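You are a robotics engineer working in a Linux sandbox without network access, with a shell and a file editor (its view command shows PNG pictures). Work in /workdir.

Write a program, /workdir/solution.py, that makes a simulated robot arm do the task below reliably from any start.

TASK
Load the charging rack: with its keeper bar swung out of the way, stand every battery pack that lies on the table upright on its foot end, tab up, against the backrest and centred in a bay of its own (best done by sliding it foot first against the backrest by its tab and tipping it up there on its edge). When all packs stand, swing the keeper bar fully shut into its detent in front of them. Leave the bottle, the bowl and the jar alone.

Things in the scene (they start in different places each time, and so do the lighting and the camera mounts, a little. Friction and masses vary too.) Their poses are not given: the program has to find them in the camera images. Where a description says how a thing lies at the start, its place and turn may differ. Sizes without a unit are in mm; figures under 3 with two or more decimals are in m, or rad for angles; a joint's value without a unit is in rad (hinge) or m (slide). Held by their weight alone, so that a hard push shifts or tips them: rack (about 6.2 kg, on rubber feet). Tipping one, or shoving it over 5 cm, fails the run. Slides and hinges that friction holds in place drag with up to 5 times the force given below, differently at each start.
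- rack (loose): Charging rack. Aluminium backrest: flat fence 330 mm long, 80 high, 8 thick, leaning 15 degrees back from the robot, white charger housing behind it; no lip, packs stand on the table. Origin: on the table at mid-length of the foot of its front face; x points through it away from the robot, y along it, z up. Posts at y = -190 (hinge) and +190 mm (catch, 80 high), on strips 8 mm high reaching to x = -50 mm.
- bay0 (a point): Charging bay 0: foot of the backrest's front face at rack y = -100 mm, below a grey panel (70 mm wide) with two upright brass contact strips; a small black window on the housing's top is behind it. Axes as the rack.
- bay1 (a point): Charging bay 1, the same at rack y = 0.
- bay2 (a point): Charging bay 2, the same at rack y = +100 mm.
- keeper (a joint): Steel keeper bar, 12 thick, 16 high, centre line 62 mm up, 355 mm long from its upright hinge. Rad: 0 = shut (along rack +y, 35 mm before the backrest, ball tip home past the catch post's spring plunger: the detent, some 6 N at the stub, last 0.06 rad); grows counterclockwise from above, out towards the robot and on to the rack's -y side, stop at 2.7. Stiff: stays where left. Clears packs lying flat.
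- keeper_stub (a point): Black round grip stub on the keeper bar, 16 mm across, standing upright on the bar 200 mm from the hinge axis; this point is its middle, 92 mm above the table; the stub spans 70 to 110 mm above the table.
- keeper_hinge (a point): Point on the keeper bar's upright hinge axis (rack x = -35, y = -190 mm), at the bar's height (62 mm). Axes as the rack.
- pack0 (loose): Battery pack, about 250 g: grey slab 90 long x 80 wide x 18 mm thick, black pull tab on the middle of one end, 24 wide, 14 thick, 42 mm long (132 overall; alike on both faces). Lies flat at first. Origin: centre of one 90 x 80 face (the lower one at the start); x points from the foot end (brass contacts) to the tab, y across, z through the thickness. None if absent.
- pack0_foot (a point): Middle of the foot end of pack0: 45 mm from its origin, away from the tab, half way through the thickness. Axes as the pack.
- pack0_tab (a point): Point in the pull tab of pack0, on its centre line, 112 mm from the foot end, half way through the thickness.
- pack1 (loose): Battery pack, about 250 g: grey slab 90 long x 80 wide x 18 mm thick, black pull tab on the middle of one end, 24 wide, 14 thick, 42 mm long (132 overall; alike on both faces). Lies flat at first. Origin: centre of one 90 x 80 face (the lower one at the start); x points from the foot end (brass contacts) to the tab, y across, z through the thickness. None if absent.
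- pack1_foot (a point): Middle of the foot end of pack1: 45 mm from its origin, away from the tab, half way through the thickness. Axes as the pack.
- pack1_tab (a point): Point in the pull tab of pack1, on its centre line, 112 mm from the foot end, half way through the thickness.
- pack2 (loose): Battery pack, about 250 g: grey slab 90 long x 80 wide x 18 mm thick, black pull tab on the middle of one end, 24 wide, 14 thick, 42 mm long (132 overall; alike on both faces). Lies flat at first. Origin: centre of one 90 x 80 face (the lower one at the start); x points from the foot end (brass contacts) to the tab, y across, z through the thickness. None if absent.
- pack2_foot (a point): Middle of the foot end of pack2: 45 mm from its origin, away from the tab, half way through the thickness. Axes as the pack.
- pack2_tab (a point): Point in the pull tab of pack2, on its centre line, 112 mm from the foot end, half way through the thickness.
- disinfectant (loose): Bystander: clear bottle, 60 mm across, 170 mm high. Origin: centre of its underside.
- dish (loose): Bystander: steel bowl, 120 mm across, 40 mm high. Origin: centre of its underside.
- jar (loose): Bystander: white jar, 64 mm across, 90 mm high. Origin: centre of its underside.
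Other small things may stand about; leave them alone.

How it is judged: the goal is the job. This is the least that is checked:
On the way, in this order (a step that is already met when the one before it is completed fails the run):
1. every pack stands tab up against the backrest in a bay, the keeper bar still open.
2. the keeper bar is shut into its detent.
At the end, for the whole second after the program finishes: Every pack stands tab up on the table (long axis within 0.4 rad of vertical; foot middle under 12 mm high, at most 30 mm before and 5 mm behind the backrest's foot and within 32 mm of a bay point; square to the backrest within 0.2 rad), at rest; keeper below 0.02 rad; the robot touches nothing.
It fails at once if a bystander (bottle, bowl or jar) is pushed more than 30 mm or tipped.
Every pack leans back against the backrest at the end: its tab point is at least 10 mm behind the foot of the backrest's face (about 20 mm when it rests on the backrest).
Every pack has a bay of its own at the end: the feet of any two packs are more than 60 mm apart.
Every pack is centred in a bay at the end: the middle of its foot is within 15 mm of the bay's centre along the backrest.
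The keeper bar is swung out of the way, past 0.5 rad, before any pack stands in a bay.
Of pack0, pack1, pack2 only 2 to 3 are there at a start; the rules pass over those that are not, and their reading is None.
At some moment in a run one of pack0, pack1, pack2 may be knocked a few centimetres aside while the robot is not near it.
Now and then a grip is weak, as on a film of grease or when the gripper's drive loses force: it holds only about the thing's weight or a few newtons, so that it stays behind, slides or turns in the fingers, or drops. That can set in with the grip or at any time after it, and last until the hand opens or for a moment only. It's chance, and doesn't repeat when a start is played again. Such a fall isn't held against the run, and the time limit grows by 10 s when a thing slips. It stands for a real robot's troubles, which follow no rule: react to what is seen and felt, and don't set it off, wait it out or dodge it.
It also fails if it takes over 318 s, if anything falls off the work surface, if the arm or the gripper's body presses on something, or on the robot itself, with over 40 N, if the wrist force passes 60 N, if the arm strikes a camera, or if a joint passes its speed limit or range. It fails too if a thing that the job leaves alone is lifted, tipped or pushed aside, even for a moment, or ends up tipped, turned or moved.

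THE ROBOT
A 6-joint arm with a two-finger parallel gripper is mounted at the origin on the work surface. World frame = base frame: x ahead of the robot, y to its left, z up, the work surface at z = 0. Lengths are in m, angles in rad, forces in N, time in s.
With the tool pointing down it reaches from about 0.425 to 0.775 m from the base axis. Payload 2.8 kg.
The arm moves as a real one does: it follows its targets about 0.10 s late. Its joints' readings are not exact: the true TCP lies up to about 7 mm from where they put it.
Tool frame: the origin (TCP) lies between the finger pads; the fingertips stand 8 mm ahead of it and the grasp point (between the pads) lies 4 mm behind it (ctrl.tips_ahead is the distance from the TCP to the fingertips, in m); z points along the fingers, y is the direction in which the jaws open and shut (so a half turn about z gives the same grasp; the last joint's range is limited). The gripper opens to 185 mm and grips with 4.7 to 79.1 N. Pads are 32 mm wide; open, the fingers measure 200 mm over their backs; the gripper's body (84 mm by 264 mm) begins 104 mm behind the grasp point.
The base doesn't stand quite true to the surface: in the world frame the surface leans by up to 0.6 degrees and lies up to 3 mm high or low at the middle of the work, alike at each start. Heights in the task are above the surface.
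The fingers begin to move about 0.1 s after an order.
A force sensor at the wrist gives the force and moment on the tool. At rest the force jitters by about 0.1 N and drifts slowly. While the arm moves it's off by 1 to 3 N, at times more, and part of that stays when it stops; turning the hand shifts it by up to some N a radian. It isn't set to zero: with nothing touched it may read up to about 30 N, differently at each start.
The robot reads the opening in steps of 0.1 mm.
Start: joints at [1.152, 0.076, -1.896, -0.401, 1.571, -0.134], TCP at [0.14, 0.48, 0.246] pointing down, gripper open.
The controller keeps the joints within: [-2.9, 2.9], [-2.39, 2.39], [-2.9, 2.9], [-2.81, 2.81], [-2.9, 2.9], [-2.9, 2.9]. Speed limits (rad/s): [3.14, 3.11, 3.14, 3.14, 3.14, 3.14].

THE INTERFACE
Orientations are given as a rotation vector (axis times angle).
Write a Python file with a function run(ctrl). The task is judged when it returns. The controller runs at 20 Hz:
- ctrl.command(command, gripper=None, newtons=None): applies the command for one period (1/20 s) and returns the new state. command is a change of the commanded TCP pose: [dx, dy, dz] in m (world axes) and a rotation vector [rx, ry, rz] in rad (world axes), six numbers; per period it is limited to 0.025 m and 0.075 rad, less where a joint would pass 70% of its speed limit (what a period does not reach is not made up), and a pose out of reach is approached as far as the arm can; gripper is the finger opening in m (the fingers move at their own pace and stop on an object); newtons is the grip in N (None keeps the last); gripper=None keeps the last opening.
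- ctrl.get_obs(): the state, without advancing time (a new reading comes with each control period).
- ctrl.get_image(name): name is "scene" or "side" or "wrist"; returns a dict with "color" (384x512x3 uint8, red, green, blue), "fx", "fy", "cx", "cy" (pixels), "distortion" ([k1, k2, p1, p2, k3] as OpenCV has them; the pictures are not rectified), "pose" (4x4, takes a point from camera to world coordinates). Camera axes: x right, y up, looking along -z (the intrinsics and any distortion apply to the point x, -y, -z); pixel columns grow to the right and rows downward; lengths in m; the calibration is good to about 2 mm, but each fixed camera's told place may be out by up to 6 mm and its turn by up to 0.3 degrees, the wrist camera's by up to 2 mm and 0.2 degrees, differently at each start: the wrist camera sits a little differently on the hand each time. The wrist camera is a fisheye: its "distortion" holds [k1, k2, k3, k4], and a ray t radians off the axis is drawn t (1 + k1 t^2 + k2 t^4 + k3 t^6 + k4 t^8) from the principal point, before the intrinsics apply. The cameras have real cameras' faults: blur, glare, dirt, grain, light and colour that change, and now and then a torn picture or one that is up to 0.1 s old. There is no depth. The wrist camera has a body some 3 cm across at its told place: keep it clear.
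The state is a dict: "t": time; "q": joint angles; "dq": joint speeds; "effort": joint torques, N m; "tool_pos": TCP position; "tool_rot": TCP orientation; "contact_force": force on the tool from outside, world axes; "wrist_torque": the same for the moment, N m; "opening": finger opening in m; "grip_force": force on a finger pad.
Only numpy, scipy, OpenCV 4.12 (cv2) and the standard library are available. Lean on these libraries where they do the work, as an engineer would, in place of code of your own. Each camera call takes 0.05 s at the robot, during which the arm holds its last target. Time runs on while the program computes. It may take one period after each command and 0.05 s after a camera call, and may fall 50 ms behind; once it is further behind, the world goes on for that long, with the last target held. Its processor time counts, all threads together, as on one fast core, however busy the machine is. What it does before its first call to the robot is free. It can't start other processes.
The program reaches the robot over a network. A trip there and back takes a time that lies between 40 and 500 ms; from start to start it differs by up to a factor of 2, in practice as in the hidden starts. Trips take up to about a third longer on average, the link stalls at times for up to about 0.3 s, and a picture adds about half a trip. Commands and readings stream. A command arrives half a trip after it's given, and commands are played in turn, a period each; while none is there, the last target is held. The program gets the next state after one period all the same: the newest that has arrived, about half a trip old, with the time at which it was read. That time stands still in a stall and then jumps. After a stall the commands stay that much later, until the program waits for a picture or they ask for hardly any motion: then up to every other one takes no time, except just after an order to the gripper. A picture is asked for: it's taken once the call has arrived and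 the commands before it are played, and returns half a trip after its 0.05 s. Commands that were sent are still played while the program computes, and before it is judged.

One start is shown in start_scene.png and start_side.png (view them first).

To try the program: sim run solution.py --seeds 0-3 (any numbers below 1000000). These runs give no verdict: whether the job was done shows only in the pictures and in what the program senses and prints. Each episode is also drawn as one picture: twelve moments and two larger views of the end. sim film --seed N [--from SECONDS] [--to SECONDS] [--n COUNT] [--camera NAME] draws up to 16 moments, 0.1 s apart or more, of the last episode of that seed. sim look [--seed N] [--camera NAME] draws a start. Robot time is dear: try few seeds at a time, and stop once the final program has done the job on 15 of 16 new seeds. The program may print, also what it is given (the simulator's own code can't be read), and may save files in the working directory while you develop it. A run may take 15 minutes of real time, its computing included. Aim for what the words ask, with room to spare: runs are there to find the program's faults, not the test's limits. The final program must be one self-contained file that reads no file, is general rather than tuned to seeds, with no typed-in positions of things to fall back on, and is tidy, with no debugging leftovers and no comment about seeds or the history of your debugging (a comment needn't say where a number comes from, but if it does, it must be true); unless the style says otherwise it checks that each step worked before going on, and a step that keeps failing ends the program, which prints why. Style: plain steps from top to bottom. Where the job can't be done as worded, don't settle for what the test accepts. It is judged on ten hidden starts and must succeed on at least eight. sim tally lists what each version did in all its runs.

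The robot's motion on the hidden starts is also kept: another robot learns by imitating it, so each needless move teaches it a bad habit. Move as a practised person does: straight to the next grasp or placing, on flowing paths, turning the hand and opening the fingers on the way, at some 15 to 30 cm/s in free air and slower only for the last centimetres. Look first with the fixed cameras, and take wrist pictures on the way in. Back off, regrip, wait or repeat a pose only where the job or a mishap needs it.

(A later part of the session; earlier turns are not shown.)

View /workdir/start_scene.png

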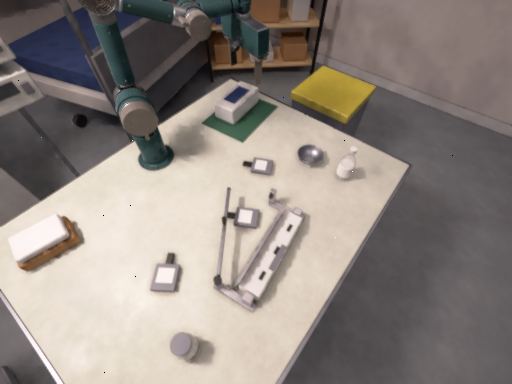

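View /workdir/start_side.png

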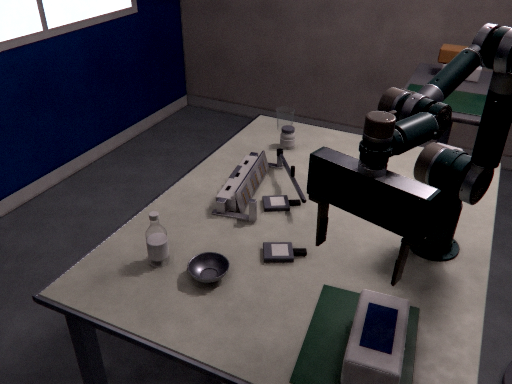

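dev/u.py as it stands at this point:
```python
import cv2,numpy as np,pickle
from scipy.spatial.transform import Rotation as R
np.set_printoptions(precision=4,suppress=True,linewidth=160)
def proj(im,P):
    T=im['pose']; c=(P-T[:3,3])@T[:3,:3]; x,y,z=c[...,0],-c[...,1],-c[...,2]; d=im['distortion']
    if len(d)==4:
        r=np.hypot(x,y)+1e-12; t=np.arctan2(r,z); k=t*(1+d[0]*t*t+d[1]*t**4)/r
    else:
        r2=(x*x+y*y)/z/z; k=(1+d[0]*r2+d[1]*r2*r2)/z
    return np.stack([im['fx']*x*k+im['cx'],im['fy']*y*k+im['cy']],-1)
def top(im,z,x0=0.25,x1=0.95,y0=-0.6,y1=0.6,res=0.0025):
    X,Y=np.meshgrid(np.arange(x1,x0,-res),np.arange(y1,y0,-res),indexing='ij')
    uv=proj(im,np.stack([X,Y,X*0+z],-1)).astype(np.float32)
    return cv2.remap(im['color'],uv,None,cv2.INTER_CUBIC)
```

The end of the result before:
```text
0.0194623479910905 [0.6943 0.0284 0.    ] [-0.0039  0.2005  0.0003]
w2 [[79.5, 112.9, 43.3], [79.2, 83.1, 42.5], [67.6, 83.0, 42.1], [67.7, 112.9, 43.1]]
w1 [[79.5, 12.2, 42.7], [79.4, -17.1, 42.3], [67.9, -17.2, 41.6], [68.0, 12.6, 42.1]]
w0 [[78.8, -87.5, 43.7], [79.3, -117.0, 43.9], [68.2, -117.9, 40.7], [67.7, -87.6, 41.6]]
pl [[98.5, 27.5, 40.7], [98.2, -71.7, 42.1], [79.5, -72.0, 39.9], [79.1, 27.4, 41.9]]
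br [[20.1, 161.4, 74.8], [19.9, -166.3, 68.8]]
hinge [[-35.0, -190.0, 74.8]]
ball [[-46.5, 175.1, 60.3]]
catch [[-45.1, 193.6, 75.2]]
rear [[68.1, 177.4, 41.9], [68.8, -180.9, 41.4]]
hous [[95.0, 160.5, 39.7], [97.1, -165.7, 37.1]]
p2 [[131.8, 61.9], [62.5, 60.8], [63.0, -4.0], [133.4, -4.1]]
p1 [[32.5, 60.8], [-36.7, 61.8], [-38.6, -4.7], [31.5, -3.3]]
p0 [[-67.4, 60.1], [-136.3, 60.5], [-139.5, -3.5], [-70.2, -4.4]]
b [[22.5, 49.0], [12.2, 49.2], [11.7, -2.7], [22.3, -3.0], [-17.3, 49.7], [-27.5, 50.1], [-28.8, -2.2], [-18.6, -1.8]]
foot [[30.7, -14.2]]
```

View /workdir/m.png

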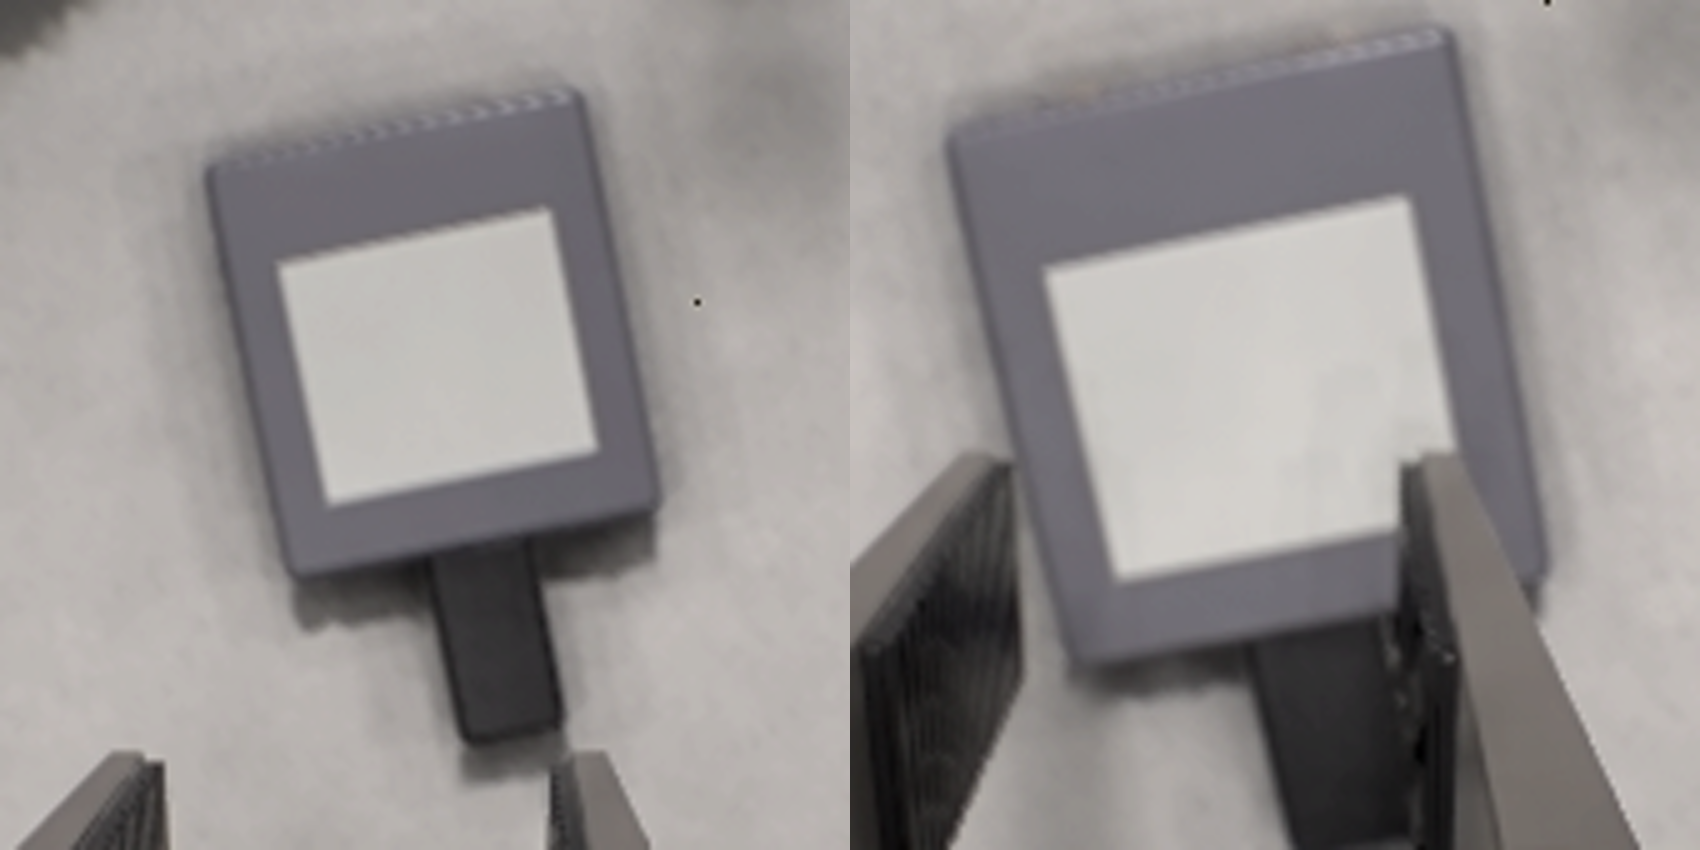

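```bash
cd /workdir; cat > dev/cal.py <<'E'
import sys;sys.path.insert(0,'dev')
from u import *
from scipy.optimize import least_squares
D,L=pickle.load(open('data/p3.pkl','rb'))
def rect(o,u,v,a0,a1,b0,b1,sg,n=8,sides=(0,1,2,3)):
    o,u,v=map(np.array,(o,u,v)); t=(np.arange(n)+1.5)/(n+2); out=[]
    E=[([o+u*a0+v*(b0+(b1-b0)*s) for s in t],v,-u),([o+u*a1+v*(b0+(b1-b0)*s) for s in t],v,u),([o+v*b0+u*(a0+(a1-a0)*s) for s in t],u,-v),([o+v*b1+u*(a0+(a1-a0)*s) for s in t],u,v)]
    for i in sides:
        P,tt,nn=E[i]; out+=[np.r_[p,tt,nn*sg] for p in P]
    return np.array(out)
X,Y,Z=np.eye(3); U=np.array([np.sin(.2618),0,np.cos(.2618)])
def rack(d):
    wx0,wx1,wz,ww,px0,px1,py0,py1,s0,s1,b0,b1,by0,by1=d; E=[]
    for y in (-100,0,100):
        E.append(rect([0,y,wz],X,Y,wx0,wx1,-ww,ww,1,6))
        E.append(rect([-.3,y,0],U,Y,s0,s1,-35,35,1,10))
    E.append(rect([0,0,wz],X,Y,px0,px1,py0,py1,1,8,(1,2,3)))
    E=np.vstack(E); E[:,:3]/=1000; return E
def pack(d):
    E=np.vstack([rect([0,0,18],X,Y,d[0],d[1],-d[2],d[2],-1,14),rect([0,0,18],X,Y,-45,45,-40,40,1,14),rect([0,0,16],X,Y,45,87,-12,12,1,8,(1,2,3))]); E[:,:3]/=1000; return E
def W(E,p):
    M=R.from_euler('z',p[3]).as_matrix(); return E[:,:3]@M.T+p[:3],E[:,3:6]@M.T,E[:,6:]@M.T
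def match(im,E,p,r):
    g=cv2.GaussianBlur(im['color'].astype(np.float32).mean(2),(0,0),.7)
    P,T,N=W(E,p); u=proj(im,P); t=proj(im,P+1e-4*T)-u; n=np.c_[-t[:,1],t[:,0]]; n/=np.linalg.norm(n,axis=1)[:,None]; n*=np.sign(((proj(im,P+1e-4*N)-u)*n).sum(1))[:,None]
    s=np.arange(-r-1,r+1.01,.25); pr=cv2.remap(g,(u[:,None]+s[None,:,None]*n[:,None]).astype(np.float32),None,cv2.INTER_CUBIC)
    dd=pr[:,8:]-pr[:,:-8]; k=dd.argmax(1); return u+n*s[4:-4][k][:,None],n,dd.max(1)>6
def bundle(model,d,views,p0,free):
    d=np.array(d,float); ps=[np.array(p0,float) for v in views]
    for r in (6,4,3,2,2):
        M=[match(v,model(d),p,r) for v,p in zip(views,ps)]
        def f(x):
            dd=d.copy(); dd[free]=x[:len(free)]; E=model(dd)
            return np.concatenate([((proj(v,W(E,x[len(free)+4*i:][:4])[0])-m[0])*m[1]).sum(1)*m[2] for i,(v,m) in enumerate(zip(views,M))]+[1e-2*(x[:len(free)]-d[free])])
        s=least_squares(f,np.r_[d[free],np.ravel(ps)],loss='cauchy',f_scale=.5,x_scale='jac'); d[free]=s.x[:len(free)]; ps=s.x[len(free):].reshape(-1,4)
    print(d,'\n',ps,np.median(np.abs(s.fun))); return d,ps
V=[D[i][1] for i in (2,3,4,7)]
d,ps=bundle(rack,[68,80,48,15,79,99,-70,30,6,70,0,0,0,0],V,[.694,.026,-.005,.019],[0,1,3,4,5,6,7,8,9])
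I=[]
for v,p in zip(V,ps):
    im=cv2.resize(np.clip(v['color'][:260]*1.5,0,255).astype(np.uint8),None,fx=2,fy=2,interpolation=cv2.INTER_CUBIC)
    ex=np.vstack([rect([0,0,0],U,Y,0,82.8,-165,165,1,30),rect([-35,-190,80],X,Y,-10,10,-10,10,1,4)]); ex[:,:3]/=1000
    for E,c in ((rack(d),(255,0,0)),(ex,(0,255,0))):
      for q in proj(v,W(E,p)[0]): cv2.circle(im,tuple(np.int32((q*2+.5)*16)),12,c,-1,cv2.LINE_AA,4)
    I.append(im)
cv2.imwrite('m.png',np.vstack([np.hstack(I[:2]),np.hstack(I[2:])])[...,::-1])
a=lambda p:np.array(p)/5-.4+[160,55]
s=least_squares(lambda p:(proj(D[0][1],W(np.c_[[[-.045,-.04,.018],[-.045,.04,.018],[.045,.04,.018],[.045,-.04,.018]],np.zeros((4,6))],p)[0])-a([(205,165),(580,85),(662,510),(292,585)])).ravel(),[.47,.33,0,4]);print(s.x,s.fun)
bundle(pack,[-20,30,28],[D[0][1]],s.x,[0,1,2])
E
python3 dev/cal.py
```

View /workdir/m.png

```text
[ 68.3512  80.5366  48.      15.0559  31.9325  98.8464 -69.7259  29.8158   3.0785  67.3959   0.       0.       0.       0.    ] 
 [[ 0.6928  0.0249 -0.0063  0.0224]
 [ 0.693   0.026  -0.0056  0.0204]
 [ 0.6937  0.0265 -0.0048  0.0185]
 [ 0.6935  0.0271 -0.0031  0.0168]] 0.2302768028125251
[ 0.4558  0.3383 -0.0132  4.0383] [-0.5406  0.1671  0.3043  0.4845  0.4106 -0.2185 -0.1845 -0.424 ]
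[-19.4397  30.6841  27.985 ] 
 [[ 0.4565  0.3392 -0.0047  4.0366]] 0.03566056612535351
```

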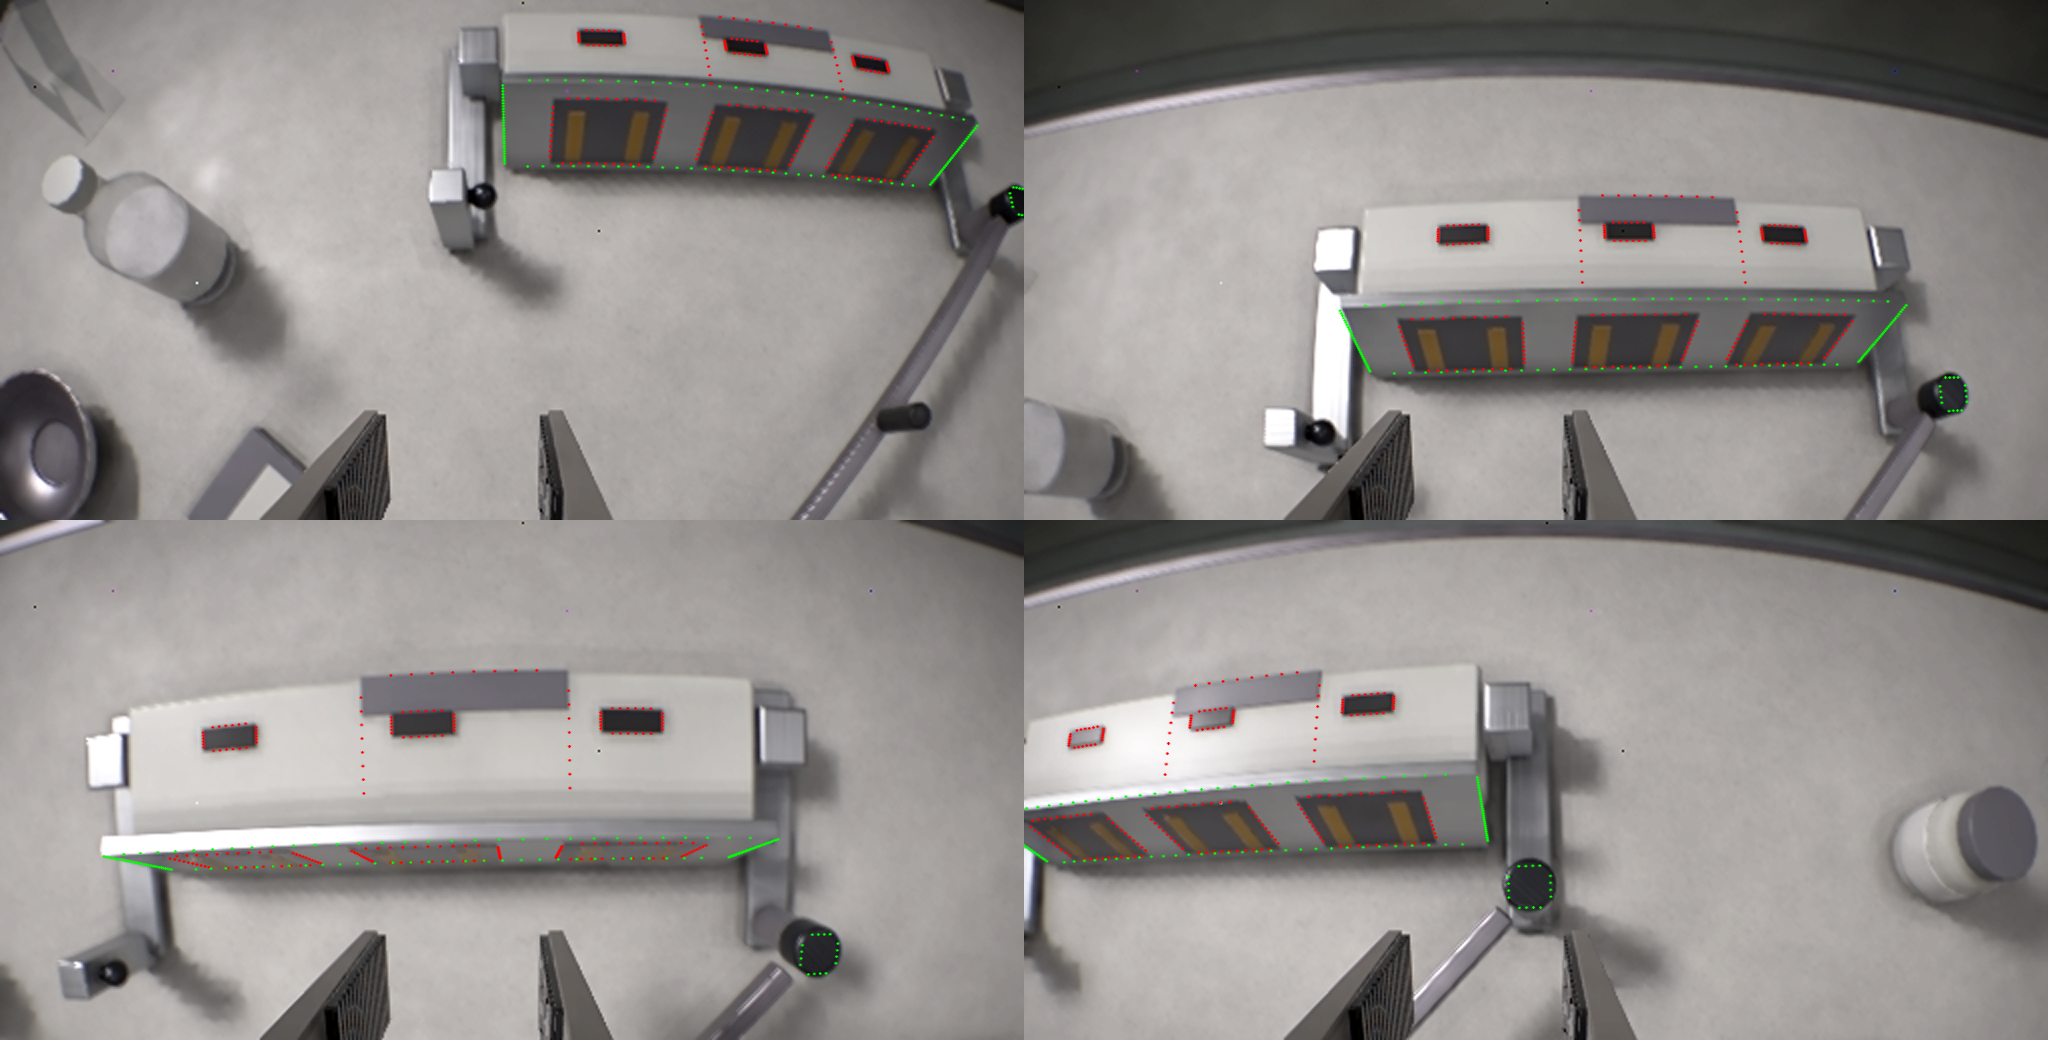

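```bash
cd /workdir; cat > dev/probe4.py <<'E'
import numpy as np, pickle, zlib
from scipy.spatial.transform import Rotation as R
def run(ctrl):
    np.set_printoptions(precision=4,suppress=True,linewidth=170)
    o=ctrl.get_obs(); D=[];L=[]
    def shot(n): D.append((n,ctrl.get_image(n),ctrl.get_obs()))
    p=np.array(o['tool_pos']); r=R.from_rotvec(o['tool_rot'])
    def step(pn,rn,g=None,N=None):
        nonlocal p,r,o
        o=ctrl.command(np.r_[pn-p,(rn*r.inv()).as_rotvec()],gripper=g,newtons=N); p=np.array(pn);r=rn; L.append((p.copy(),r.as_rotvec(),o))
    def go(p1,r1,T,g=None,F=None,w=6):
        N=int(T*20); p0=p.copy(); r0=r; dv=(r1*r0.inv()).as_rotvec()
        for i in range(1,N+1):
            s=i/N; s=s*s*(3-2*s); step(p0+(np.array(p1)-p0)*s,R.from_rotvec(dv*s)*r0,g,F)
        for i in range(w): step(p,r)
        print('at',p,o['tool_pos'],o['contact_force'],o['opening'],o['grip_force'])
    def touch(d,n):
        f0=o['contact_force']
        for i in range(n):
            step(p+np.array(d),r); df=o['contact_force']-f0
            if np.linalg.norm(df)>3: break
        for i in range(8): print(' t',p,o['tool_pos'],o['contact_force']-f0); step(p,r)
    def down(a,t=0): return R.from_euler('z',a)*R.from_euler('y',-t)*R.from_euler('x',np.pi)
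    a=4.0366-np.pi; c=np.array([.4565,.3392,0]); e=np.array([np.cos(a),np.sin(a),0]); G=c-.069*e; Z=np.array([0,0,1.])
    go(G+.13*Z,down(a),1.6,0.05); shot('wrist')
    go(G+.014*Z,down(a),1.0); touch([0,0,-.0005],40); zt=o['tool_pos'][2]
    go(G+(zt+.003)*Z,down(a),.2); go(p,r,.3,0.0,20,8); shot('wrist')
    go(p+.004*Z,r,.3)
    b=.0195; O=np.array([.693,.026,0]); ex=np.array([np.cos(b),np.sin(b),0]); ey=np.cross(Z,ex); B=O+.1*ey
    go(B-.20*ex+(zt+.007)*Z,down(b),1.5); shot('wrist')
    go(B-.124*ex+(zt+.007)*Z,down(b),.8); shot('wrist'); touch([0,0,-.0005],30); 
    z2=o['tool_pos'][2]; go(np.r_[p[:2],z2+.002],r,.2,0.0,5); touch(.0005*ex,40)
    G0=o['tool_pos'].copy(); go(G0-.0005*ex,r,.1); f0=o['contact_force']; t0=o['wrist_torque']
    def g(f):
        ax=min(0,18*np.cos(f)*.268-18*np.sin(f)); A=np.array([ax,0]) if f<np.pi/2 else -18*np.array([np.sin(f),np.cos(f)])
        return (A+9*np.array([np.sin(f),np.cos(f)])+114*np.array([-np.cos(f),np.sin(f)]))/1000
    for i in range(1,61):
        s=i/60; f=1.83*s*s*(3-2*s); d=g(f)-g(0); step(G0+d[0]*ex+d[1]*Z,r)
        if i%3==0: print(round(f,2),o['tool_pos']-p,o['contact_force']-f0,o['wrist_torque']-t0,o['opening'],round(o['grip_force'],1))
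    go(p,r,.2); shot('wrist'); shot('side'); go(p,r,.3,0.05); go(p+.06*Z-.05*ex,r,.6); shot('wrist'); shot('side'); shot('scene')
    pickle.dump((D,L),open('/workdir/data/p4.pkl','wb'))
E
sim run dev/probe4.py --seeds 3; python3 -c "
import sys;sys.path.insert(0,'dev')
from u import *
D,L=pickle.load(open('data/p4.pkl','rb'))
I=[d[1]['color'] for d in D]
cv2.imwrite('m.png',np.vstack([np.hstack(I[i:i+3]) for i in range(0,9,3)])[...,::-1])
"
```

View /workdir/m.png

```text
seed 3: ran (22.42 s)
  peaks (forces smoothed over 0.04 s; joint_speed as a share of its limit): {'wrist_N': 52.87, 'joint_speed': 0.22}
  printed:
    at [0.4133 0.2854 0.13  ] [0.4132 0.2853 0.131 ] [ 6.6555 -1.0858  0.4129] 0.050047999999999995 0.0
    at [0.4133 0.2854 0.014 ] [0.4145 0.2861 0.0148] [ 6.3624 -0.8206  0.2645] 0.050047999999999995 0.0
     t [ 0.4133  0.2854 -0.0005] [0.4136 0.2857 0.0024] [-1.2084 -0.2523  4.1134]
     t [ 0.4133  0.2854 -0.0005] [0.4138 0.2858 0.0022] [-11.614   -8.1013  24.2578]
     t [ 0.4133  0.2854 -0.0005] [0.4138 0.2858 0.0022] [-14.6266 -10.1886  29.6466]
     t [ 0.4133  0.2854 -0.0005] [0.4138 0.2858 0.0021] [-19.1409 -13.7524  38.412 ]
     t [ 0.4133  0.2854 -0.0005] [0.4138 0.2858 0.0021] [-23.2094 -16.7542  46.6111]
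     t [ 0.4133  0.2854 -0.0005] [0.4139 0.2858 0.0021] [-22.2734 -16.3937  44.9431]
     t [ 0.4133  0.2854 -0.0005] [0.4138 0.2858 0.0021] [-22.2936 -16.3076  44.6082]
     t [ 0.4133  0.2854 -0.0005] [0.4138 0.2858 0.0021] [-22.2939 -16.3013  44.4454]
    at [0.4133 0.2854 0.0051] [0.4122 0.285  0.0039] [ 6.9408 -0.7878  0.5122] 0.050047999999999995 0.0
    at [0.4133 0.2854 0.0051] [0.4131 0.2855 0.0054] [ 6.2771 -0.7468 -1.4914] 0.023936 19.94058609008789
    at [0.4133 0.2854 0.0091] [0.4138 0.2858 0.0103] [ 6.7574 -1.0234 -2.7182] 0.023936 19.972120821475983
    at [0.4911 0.1221 0.0091] [0.4912 0.1229 0.0105] [ 6.8671 -2.1726 -2.7361] 0.023936 19.97239261865616
    at [0.5671 0.1236 0.0091] [0.5675 0.1241 0.0098] [ 5.9816 -2.304  -2.876 ] 0.023936 19.972231686115265
     t [0.5671 0.1236 0.0006] [0.5683 0.1241 0.0046] [-2.4224 -0.2724  5.8145]
     t [0.5671 0.1236 0.0006] [0.5684 0.1241 0.0045] [-3.5574 -0.3179  7.6726]
     t [0.5671 0.1236 0.0006] [0.5687 0.1241 0.0043] [-5.4956 -0.5969 12.3065]
     t [0.5671 0.1236 0.0006] [0.569  0.1242 0.0042] [-7.1766 -1.1136 15.6117]
     t [0.5671 0.1236 0.0006] [0.5692 0.1242 0.004 ] [-8.4413 -1.6599 17.5845]
     t [0.5671 0.1236 0.0006] [0.5693 0.1242 0.0039] [-7.9063 -1.9123 17.3745]
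     t [0.5671 0.1236 0.0006] [0.5694 0.1242 0.0037] [-8.2467 -0.9084 17.6655]
     t [0.5671 0.1236 0.0006] [0.5694 0.1242 0.0037] [-9.1723 -0.6666 18.4499]
    at [0.5671 0.1236 0.0057] [0.568  0.124  0.0059] [ 6.7141 -1.6375 -0.2961] 0.023936 4.999582394957542
     t [0.5871 0.124  0.0057] [0.5849 0.1242 0.0064] [-3.9589 -0.7806  1.3583]
     t [0.5871 0.124  0.0057] [0.5849 0.1243 0.006 ] [-6.2274 -1.071   1.2654]
     t [0.5871 0.124  0.0057] [0.585  0.1243 0.0057] [-7.7001 -1.4201  1.3305]
     t [0.5871 0.124  0.0057] [0.585  0.1243 0.0053] [-9.6203 -1.3633  1.4768]
     t [0.5871 0.124  0.0057] [0.585  0.1243 0.0049] [-11.0022  -1.25     1.43  ]
     t [0.5871 0.124  0.0057] [0.585  0.1243 0.0047] [-11.0968  -1.4954   1.3233]
     t [0.5871 0.124  0.0057] [0.585  0.1243 0.0046] [-11.0409  -1.3684   1.4912]
     t [0.5871 0.124  0.0057] [0.585  0.1243 0.0046] [-11.0089  -1.3693   1.4273]
    at [0.5845 0.1243 0.0046] [0.585  0.1243 0.0046] [-4.3423 -3.071   1.2094] 0.023936 10.242348728065336
    0.01 [-0.0002 -0.     -0.0014] [ 2.9486  0.0357 -1.8711] [ 0.0788 -0.7283  0.0109] 0.023936 8.8
    0.05 [-0.0006 -0.     -0.0057] [ 2.9258  0.0066 -1.8504] [ 0.0667 -0.7131  0.0182] 0.023936 8.8
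    0.11 [-0.0018 -0.0001 -0.0125] [ 6.3668  0.2635 -2.2083] [ 0.1432 -1.5406  0.0197] 0.023936 7.1
    0.19 [-0.0041 -0.0001 -0.0175] [11.3568  0.8535 -2.147 ] [ 0.2654 -2.5818  0.0478] 0.023936 5.0
    0.29 [-0.0066 -0.0001 -0.021 ] [ 5.3082  0.4493 -2.2897] [ 0.1755 -1.2011  0.0463] 0.023808 7.7
    0.4 [-0.0076  0.     -0.0223] [ 2.6012 -0.2924 -1.1202] [ 0.0477 -0.5321  0.0333] 0.023167999999999998 9.0
    0.52 [-0.0072  0.0004 -0.0212] [11.184   1.0621 -0.9344] [ 0.28   -2.628   0.0515] 0.004352 0.0
    0.64 [-0.0107  0.0005 -0.0214] [11.0721  0.5386 -0.8828] [ 0.2648 -2.5847  0.0386] 0.000512 0.0
    0.78 [-0.0145  0.0002 -0.0204] [10.4666  0.5423 -1.0189] [ 0.2593 -2.5758  0.0441] 0.000512 0.0
    0.92 [-0.0184  0.0001 -0.0188] [10.4128  1.1188 -1.093 ] [ 0.2647 -2.5683  0.0351] 0.000512 0.0
    1.05 [-0.0204  0.     -0.0144] [10.6162  0.7812 -0.9841] [ 0.2696 -2.5745  0.0501] 0.000512 0.0
    1.19 [-0.0229  0.     -0.0098] [10.3226  1.5746 -1.0843] [ 0.2659 -2.5799  0.0533] 0.000512 0.0
    1.31 [-0.0232  0.0001 -0.0031] [11.0649  1.278  -0.1986] [ 0.258  -2.5804  0.0517] 0.000512 0.0
    1.43 [-0.0226  0.0001  0.0009] [11.1895  0.9582 -0.5805] [ 0.2616 -2.5848  0.0586] 0.000512 0.0
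    1.54 [-0.0223  0.0001  0.0041] [10.7531  0.4295 -0.7666] [ 0.2558 -2.5813  0.0504] 0.000512 0.0
    1.64 [-0.0205  0.0001  0.0055] [11.1686  0.647  -1.5079] [ 0.267  -2.6027  0.0502] 0.000512 0.0
    1.72 [-0.0178  0.0001  0.0057] [11.1882  0.3906 -1.0629] [ 0.2728 -2.5946  0.0597] 0.000512 0.0
    1.78 [-0.0135  0.0002  0.0064] [11.1561  1.0876 -0.9227] [ 0.2723 -2.5779  0.0515] 0.000512 0.0
    1.82 [-0.0089  0.0003  0.0066] [11.0527  0.5798 -0.4704] [ 0.2709 -2.6036  0.0523] 0.000512 0.0
    1.83 [-0.0045  0.0003  0.0036] [11.0582  0.6026 -0.8105] [ 0.2615 -2.6043  0.0493] 0.000512 0.0
    at [0.7195 0.1269 0.1081] [0.7197 0.1273 0.1091] [ 6.8722 -2.5376  0.2818] 0.000512 0.0
    at [0.7195 0.1269 0.1081] [0.7196 0.1273 0.1086] [ 6.7556 -2.4738  0.5926] 0.049536 0.0
    at [0.6695 0.1259 0.1681] [0.671  0.1242 0.1696] [ 6.6007 -2.2416  0.0888] 0.050047999999999995 0.0
seed 3 drawn, picture: /workdir/pics/film_34_3.png
1 run
```

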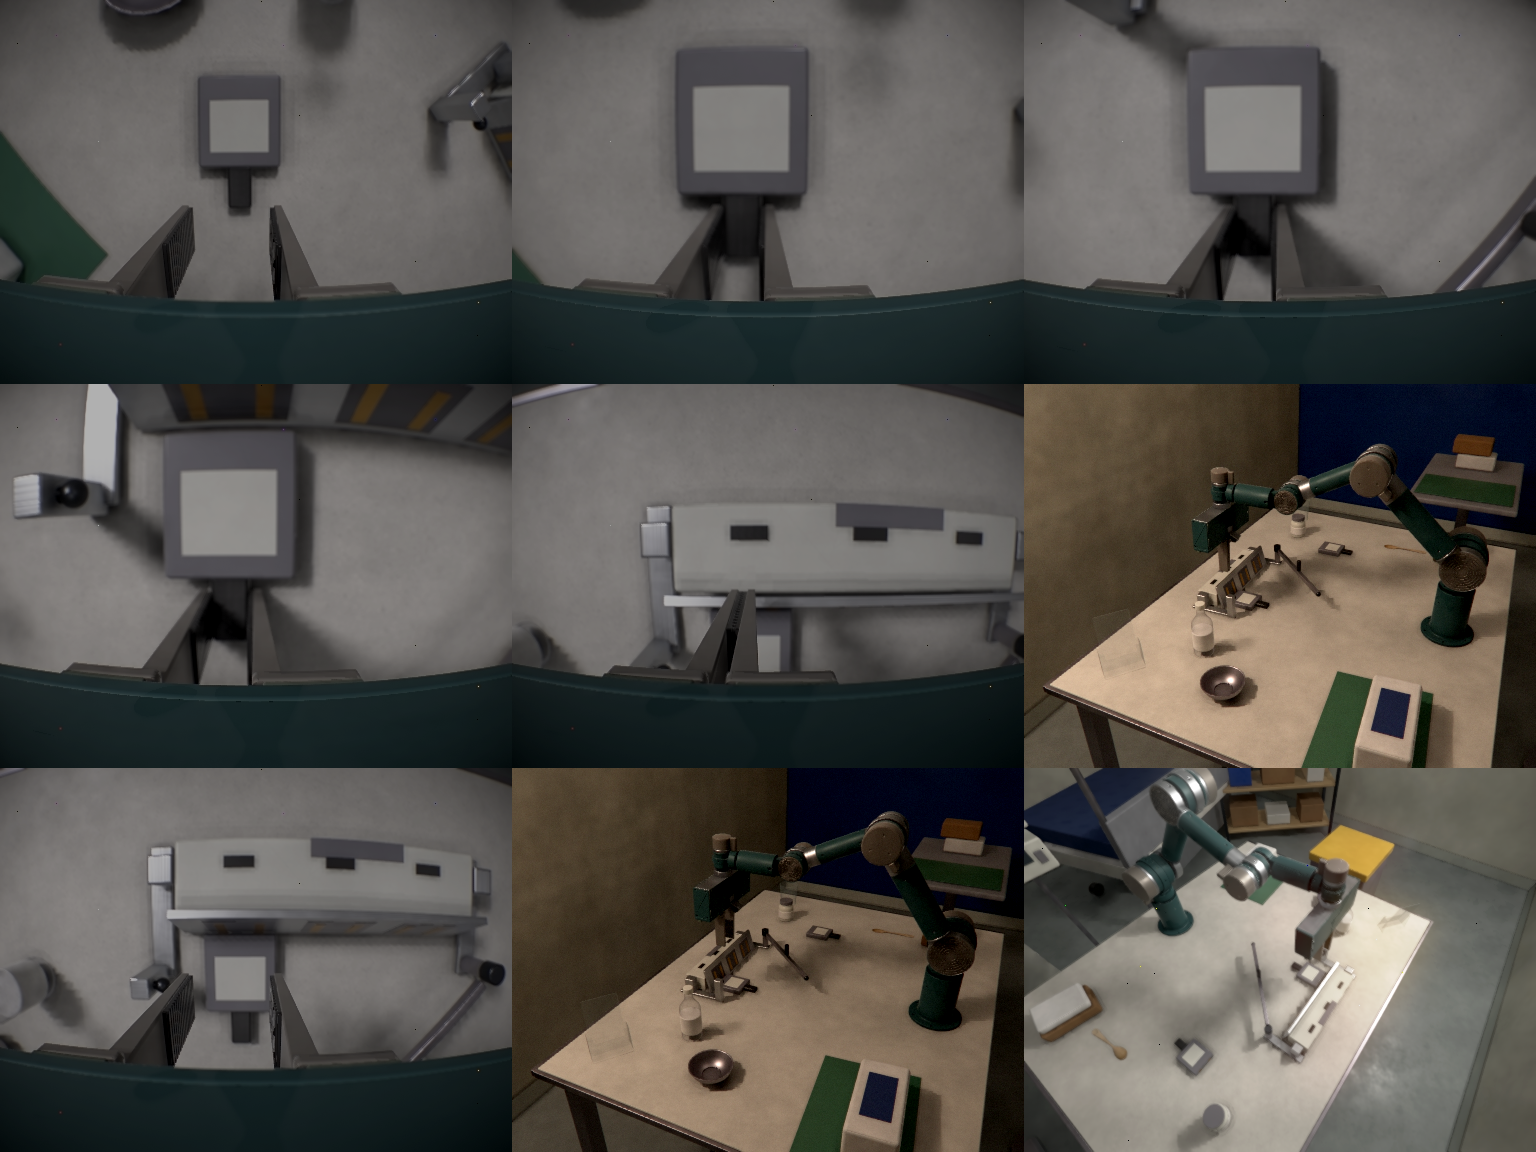

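```bash
cd /workdir; python3 -c "
import sys;sys.path.insert(0,'dev')
from u import *
D,L=pickle.load(open('data/p4.pkl','rb'))
for i,(p,r,o) in enumerate(L):
  if (100<i<150) or (230<i<315 and i%2): print(i,round(o['t'],2),p,o['tool_pos'],o['contact_force'].round(1),o['wrist_torque'].round(3),round(o['opening'],4),round(o['grip_force'],1))
"
```

```text
101 5.28 [0.4133 0.2854 0.0004] [0.4138 0.2858 0.0021] [-15.9 -17.   44.7] [-3.539  6.7    0.712] 0.05 22.1
102 5.32 [0.4133 0.2854 0.0023] [0.4138 0.2858 0.0021] [-16.  -17.1  44.7] [-3.533  6.699  0.695] 0.05 22.1
103 5.38 [0.4133 0.2854 0.0042] [0.4139 0.2858 0.0021] [-16.  -17.1  44.6] [-3.536  6.699  0.704] 0.05 22.1
104 5.41 [0.4133 0.2854 0.0051] [0.4139 0.2858 0.0021] [-15.9 -17.   44.6] [-3.537  6.702  0.699] 0.05 22.1
105 5.47 [0.4133 0.2854 0.0051] [0.4138 0.2858 0.0021] [-13.8 -15.2  36.8] [-3.189  5.975  0.634] 0.05 18.3
106 5.53 [0.4133 0.2854 0.0051] [0.4136 0.2857 0.0025] [9.  0.7 2.7] [ 0.279 -0.46  -0.083] 0.05 1.1
107 5.57 [0.4133 0.2854 0.0051] [0.4129 0.2853 0.0027] [ 6.7 -0.7  0.1] [-0.024 -0.059 -0.041] 0.05 0.0
108 5.62 [0.4133 0.2854 0.0051] [0.4125 0.2852 0.0033] [ 6.9 -0.8  0.2] [-0.018 -0.081 -0.044] 0.05 0.0
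109 5.67 [0.4133 0.2854 0.0051] [0.4124 0.2851 0.0038] [ 6.9 -0.8  0.5] [ 0.001 -0.083 -0.052] 0.05 0.0
110 5.72 [0.4133 0.2854 0.0051] [0.4122 0.285  0.0039] [ 6.9 -0.8  0.5] [-0.021 -0.087 -0.037] 0.05 0.0
111 5.78 [0.4133 0.2854 0.0051] [0.4121 0.285  0.004 ] [ 7.  -0.8  0.3] [-0.013 -0.078 -0.045] 0.05 0.0
112 5.83 [0.4133 0.2854 0.0051] [0.4121 0.2849 0.0042] [ 7.1 -0.7  0.2] [-0.004 -0.092 -0.034] 0.05 0.0
113 5.88 [0.4133 0.2854 0.0051] [0.4121 0.2849 0.0043] [ 6.8 -0.6  0.1] [-0.008 -0.096 -0.056] 0.05 0.0
114 5.92 [0.4133 0.2854 0.0051] [0.4121 0.2849 0.0045] [ 6.6 -0.7 -0. ] [ 0.004 -0.093 -0.038] 0.05 0.0
115 5.97 [0.4133 0.2854 0.0051] [0.4122 0.285  0.0047] [ 6.9 -0.7  0.1] [-0.014 -0.085 -0.044] 0.0479 0.0
116 6.02 [0.4133 0.2854 0.0051] [0.4122 0.285  0.0048] [ 6.5 -0.7 -0.1] [-0.015 -0.075 -0.033] 0.0424 0.0
117 6.08 [0.4133 0.2854 0.0051] [0.4125 0.2851 0.0051] [ 6.8 -0.6  0.2] [ 0.008 -0.082 -0.037] 0.0326 0.0
118 6.1 [0.4133 0.2854 0.0051] [0.4127 0.2852 0.0052] [ 6.8 -0.6  0.2] [ 0.006 -0.091 -0.057] 0.0282 0.0
119 6.17 [0.4133 0.2854 0.0051] [0.4129 0.2854 0.0053] [ 7.1 -0.3 -1.2] [ 0.087 -0.027  0.005] 0.0239 19.9
120 6.22 [0.4133 0.2854 0.0051] [0.4129 0.2854 0.0053] [ 6.  -0.9 -0.9] [-0.096  0.109  0.01 ] 0.0239 19.9
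121 6.28 [0.4133 0.2854 0.0051] [0.4129 0.2854 0.0053] [ 6.1 -1.  -1.1] [-0.092  0.11   0.005] 0.0239 19.9
122 6.33 [0.4133 0.2854 0.0051] [0.413  0.2854 0.0054] [ 6.1 -0.8 -1.1] [-0.091  0.129  0.014] 0.0239 19.9
123 6.38 [0.4133 0.2854 0.0051] [0.4131 0.2855 0.0054] [ 6.2 -0.7 -1.5] [-0.084  0.112 -0.007] 0.0239 19.9
124 6.42 [0.4133 0.2854 0.0051] [0.4131 0.2855 0.0054] [ 6.3 -0.7 -1.5] [-0.08   0.101  0.001] 0.0239 19.9
125 6.68 [0.4133 0.2854 0.0054] [0.4134 0.2856 0.0057] [ 6.7 -0.6 -2.1] [-0.181 -0.006 -0.056] 0.0239 20.0
126 6.72 [0.4133 0.2854 0.0061] [0.4134 0.2856 0.0058] [ 6.7 -0.4 -2.2] [-0.142  0.039 -0.039] 0.0239 20.0
127 6.78 [0.4133 0.2854 0.0071] [0.4135 0.2857 0.0058] [ 6.6 -0.5 -2.3] [-0.167  0.049 -0.048] 0.0239 20.0
128 6.83 [0.4133 0.2854 0.0081] [0.4134 0.2856 0.0059] [ 6.4 -0.6 -2.6] [-0.143  0.04  -0.041] 0.0239 20.0
129 6.88 [0.4133 0.2854 0.0088] [0.4133 0.2856 0.0062] [ 6.5 -0.6 -2.8] [-0.139  0.039 -0.054] 0.0239 20.0
130 6.92 [0.4133 0.2854 0.0091] [0.4133 0.2856 0.0067] [ 6.4 -0.6 -2.9] [-0.148  0.036 -0.034] 0.0239 20.0
131 6.97 [0.4133 0.2854 0.0091] [0.4133 0.2856 0.0075] [ 6.4 -0.5 -2.9] [-0.164  0.046 -0.028] 0.0239 20.0
132 7.03 [0.4133 0.2854 0.0091] [0.4135 0.2857 0.0088] [ 6.6 -1.2 -2.6] [-0.164  0.044 -0.038] 0.0239 20.0
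133 7.08 [0.4133 0.2854 0.0091] [0.4138 0.2858 0.0099] [ 6.7 -1.  -2.2] [-0.153  0.048 -0.048] 0.0239 20.0
134 7.12 [0.4133 0.2854 0.0091] [0.4139 0.2859 0.0102] [ 6.8 -1.  -2.4] [-0.158  0.023 -0.042] 0.0239 20.0
135 7.18 [0.4133 0.2854 0.0091] [0.4139 0.2859 0.0103] [ 6.7 -0.9 -2.7] [-0.15   0.049 -0.056] 0.0239 20.0
136 7.23 [0.4133 0.2854 0.0091] [0.4138 0.2858 0.0103] [ 6.8 -1.  -2.7] [-0.165  0.039 -0.058] 0.0239 20.0
137 7.28 [0.4136 0.2848 0.0091] [0.4138 0.2858 0.0103] [ 6.8 -1.  -2.7] [-0.165  0.032 -0.046] 0.0239 20.0
138 7.32 [0.4143 0.2833 0.0091] [0.4138 0.2858 0.0103] [ 6.7 -0.9 -2.8] [-0.165  0.045 -0.036] 0.0239 20.0
139 7.32 [0.4155 0.2808 0.0091] [0.4138 0.2858 0.0103] [ 6.7 -0.9 -2.8] [-0.165  0.045 -0.036] 0.0239 20.0
140 7.43 [0.4171 0.2774 0.0091] [0.4138 0.2858 0.0103] [ 6.7 -0.9 -2.8] [-0.159  0.059 -0.035] 0.0239 20.0
141 7.48 [0.4191 0.2733 0.0091] [0.4138 0.2858 0.0103] [ 6.6 -1.  -2.8] [-0.171  0.047 -0.045] 0.0239 20.0
142 7.53 [0.4214 0.2684 0.0091] [0.4138 0.2858 0.0103] [ 6.8 -1.  -2.8] [-0.145  0.04  -0.034] 0.0239 20.0
143 7.56 [0.4241 0.2628 0.0091] [0.4138 0.2858 0.0103] [ 6.3 -0.2 -2.8] [-0.043  0.103 -0.027] 0.0239 20.0
144 7.63 [0.427  0.2567 0.0091] [0.415  0.2841 0.0103] [ 6.   0.4 -2.7] [-0.052  0.128 -0.02 ] 0.0239 20.0
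145 7.68 [0.4301 0.2501 0.0091] [0.4169 0.2813 0.0103] [ 5.9  0.2 -2.5] [-0.018  0.071 -0.03 ] 0.0239 20.0
146 7.72 [0.4335 0.243  0.0091] [0.4187 0.278  0.0101] [ 6.3 -0.7 -2.9] [-0.064  0.084 -0.008] 0.0239 20.0
147 7.76 [0.437  0.2356 0.0091] [0.4202 0.2748 0.01  ] [ 6.1  0.1 -2.5] [-0.034  0.053 -0.026] 0.0239 20.0
148 7.83 [0.4407 0.2279 0.0091] [0.4237 0.2663 0.0096] [ 6.7 -1.2 -2.6] [-0.105  0.078 -0.026] 0.0239 20.0
149 7.88 [0.4445 0.22   0.0091] [0.4264 0.26   0.0095] [ 6.4 -0.9 -2. ] [-0.097  0.092 -0.018] 0.0239 20.0
231 12.42 [0.5681 0.1236 0.0057] [0.5677 0.124  0.0061] [ 7.1 -1.5  0.2] [ 0.174 -0.183  0.01 ] 0.0239 5.0
233 12.52 [0.5691 0.1236 0.0057] [0.5674 0.124  0.0061] [ 6.9 -1.2  0.7] [ 0.222 -0.172  0.036] 0.0239 5.0
235 12.61 [0.5701 0.1236 0.0057] [0.5668 0.1239 0.0056] [ 7.  -0.7  0.3] [ 0.313 -0.145  0.054] 0.0239 5.0
237 12.71 [0.5711 0.1236 0.0057] [0.5664 0.1239 0.0052] [ 5.8 -1.3 -0.6] [0.197 0.074 0.048] 0.0239 5.0
239 12.82 [0.5721 0.1237 0.0057] [0.5687 0.1239 0.0065] [ 5.9 -1.5 -0.2] [ 0.107 -0.01   0.056] 0.0239 5.0
241 12.91 [0.5731 0.1237 0.0057] [0.5709 0.124  0.0078] [ 6.6 -1.8 -0.1] [ 0.07  -0.004  0.053] 0.0239 5.0
243 12.99 [0.5741 0.1237 0.0057] [0.5722 0.124  0.008 ] [ 6.2 -1.7  0.2] [0.06  0.039 0.051] 0.0239 5.0
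245 13.1 [0.5751 0.1237 0.0057] [0.5733 0.124  0.0074] [ 6.2 -1.7  0.4] [0.076 0.001 0.038] 0.0239 5.0
247 13.21 [0.5761 0.1237 0.0057] [0.5742 0.1241 0.0069] [ 6.1 -1.7  0.5] [0.056 0.    0.057] 0.0239 5.0
249 13.32 [0.5771 0.1238 0.0057] [0.5751 0.1241 0.0066] [ 5.8 -2.1  0.5] [0.035 0.05  0.055] 0.0239 5.0
251 13.42 [0.5781 0.1238 0.0057] [0.5761 0.1241 0.0065] [ 6.  -2.   0.2] [0.036 0.043 0.058] 0.0239 5.0
253 13.51 [0.5791 0.1238 0.0057] [0.577  0.1241 0.0064] [ 6.2 -1.7  0.3] [0.02  0.039 0.036] 0.0239 5.0
255 13.61 [0.5801 0.1238 0.0057] [0.5779 0.1241 0.0063] [ 4.8 -2.3  0.3] [-0.033  0.384 -0.006] 0.0239 5.9
257 13.71 [0.5811 0.1238 0.0057] [0.5788 0.1242 0.0063] [ 4.9 -2.4  0.3] [-0.1    0.328 -0.017] 0.0239 5.9
259 13.81 [0.5821 0.1239 0.0057] [0.5798 0.1243 0.0063] [ 5.1 -2.2 -0. ] [-0.01   0.229  0.009] 0.0239 5.7
261 13.92 [0.5831 0.1239 0.0057] [0.581  0.1242 0.0063] [ 5.3 -2.  -0.3] [-0.018  0.225 -0.013] 0.0239 5.6
263 14.01 [0.5841 0.1239 0.0057] [0.582  0.1241 0.0064] [ 5.3 -2.1 -0.2] [-0.045  0.225 -0.014] 0.0239 5.6
265 14.12 [0.5851 0.1239 0.0057] [0.5831 0.1242 0.0064] [ 5.1 -2.  -0.4] [-0.054  0.222 -0.006] 0.0239 5.6
267 14.2 [0.5861 0.1239 0.0057] [0.584  0.1242 0.0064] [ 5.3 -2.  -0.4] [-0.045  0.226 -0.003] 0.0239 5.6
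269 14.29 [0.5871 0.124  0.0057] [0.5849 0.1242 0.0064] [ 2.8 -2.4  1.1] [-0.105  0.915 -0.007] 0.0239 6.9
271 14.4 [0.5871 0.124  0.0057] [0.585  0.1243 0.0057] [-1.  -3.1  1. ] [-0.182  1.801 -0.022] 0.0239 8.8
273 14.51 [0.5871 0.124  0.0057] [0.585  0.1243 0.0049] [-4.3 -2.9  1.1] [-0.291  2.539 -0.047] 0.0239 10.3
275 14.61 [0.5871 0.124  0.0057] [0.585  0.1243 0.0046] [-4.3 -3.   1.2] [-0.275  2.513 -0.044] 0.0239 10.3
277 14.7 [0.5871 0.124  0.0057] [0.585  0.1243 0.0046] [-4.4 -3.   1.2] [-0.29   2.505 -0.063] 0.0239 10.2
279 14.82 [0.5845 0.1243 0.0046] [0.585  0.1243 0.0046] [-4.4 -3.1  1.2] [-0.287  2.492 -0.047] 0.0239 10.2
281 14.91 [0.5845 0.1243 0.0046] [0.585  0.1243 0.0046] [-4.4 -3.   1.2] [-0.27   2.495 -0.046] 0.0239 10.2
283 14.93 [0.5845 0.1243 0.0046] [0.585  0.1243 0.0046] [-4.3 -3.1  1.2] [-0.294  2.512 -0.055] 0.0239 10.2
285 14.93 [0.5845 0.1243 0.0046] [0.585  0.1243 0.0046] [-4.3 -3.1  1.2] [-0.294  2.512 -0.055] 0.0239 10.2
287 15.21 [0.5851 0.1243 0.0053] [0.585  0.1243 0.0047] [-1.4 -3.  -0.7] [-0.234  1.801 -0.043] 0.0239 8.8
289 15.32 [0.5853 0.1243 0.0073] [0.585  0.1243 0.0047] [-1.4 -3.  -0.7] [-0.229  1.798 -0.044] 0.0239 8.8
291 15.41 [0.5856 0.1243 0.0105] [0.585  0.1243 0.0047] [-1.4 -3.1 -0.6] [-0.227  1.799 -0.037] 0.0239 8.8
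293 15.52 [0.5863 0.1243 0.0147] [0.585  0.1243 0.0047] [-1.3 -3.  -0.7] [-0.219  1.793 -0.041] 0.0239 8.8
295 15.61 [0.5873 0.1243 0.02  ] [0.5848 0.1242 0.0052] [ 5.1 -2.2 -0.7] [-0.086  0.241 -0.015] 0.0239 5.6
297 15.71 [0.5888 0.1243 0.026 ] [0.5847 0.1242 0.0085] [ 7.  -2.2 -0.9] [-0.029 -0.07  -0.008] 0.0239 5.0
299 15.82 [0.5909 0.1244 0.0328] [0.585  0.1243 0.014 ] [ 1.2 -2.7 -0.6] [-0.098  1.207 -0.021] 0.0239 7.6
301 15.91 [0.5926 0.1244 0.0401] [0.5858 0.1244 0.0194] [-0.6 -2.8 -0.2] [-0.172  1.744 -0.013] 0.0234 8.6
303 16.01 [0.5948 0.1245 0.0478] [0.5872 0.1245 0.0256] [-1.7 -3.4  0.1] [-0.246  1.98  -0.022] 0.0232 9.0
305 16.09 [0.5978 0.1245 0.0557] [0.5893 0.1247 0.0316] [ 5.7 -2.4 -0.7] [-0.031 -0.074 -0.01 ] 0.0206 0.0
307 16.2 [0.6016 0.1246 0.0636] [0.5933 0.1251 0.0413] [ 6.8 -2.1  0.3] [-0.043 -0.089  0.003] 0.0022 0.0
309 16.31 [0.6063 0.1247 0.0713] [0.5956 0.1252 0.0499] [ 6.7 -2.5  0.3] [-0.029 -0.073 -0.017] 0.0005 0.0
311 16.41 [0.6119 0.1248 0.0786] [0.5986 0.1251 0.0577] [ 5.6 -2.6  0.2] [-0.037 -0.061 -0.009] 0.0005 0.0
313 16.51 [0.6182 0.1249 0.0854] [0.6025 0.1251 0.0656] [ 5.9 -2.4  0.5] [-0.025 -0.057 -0.008] 0.0005 0.0
```

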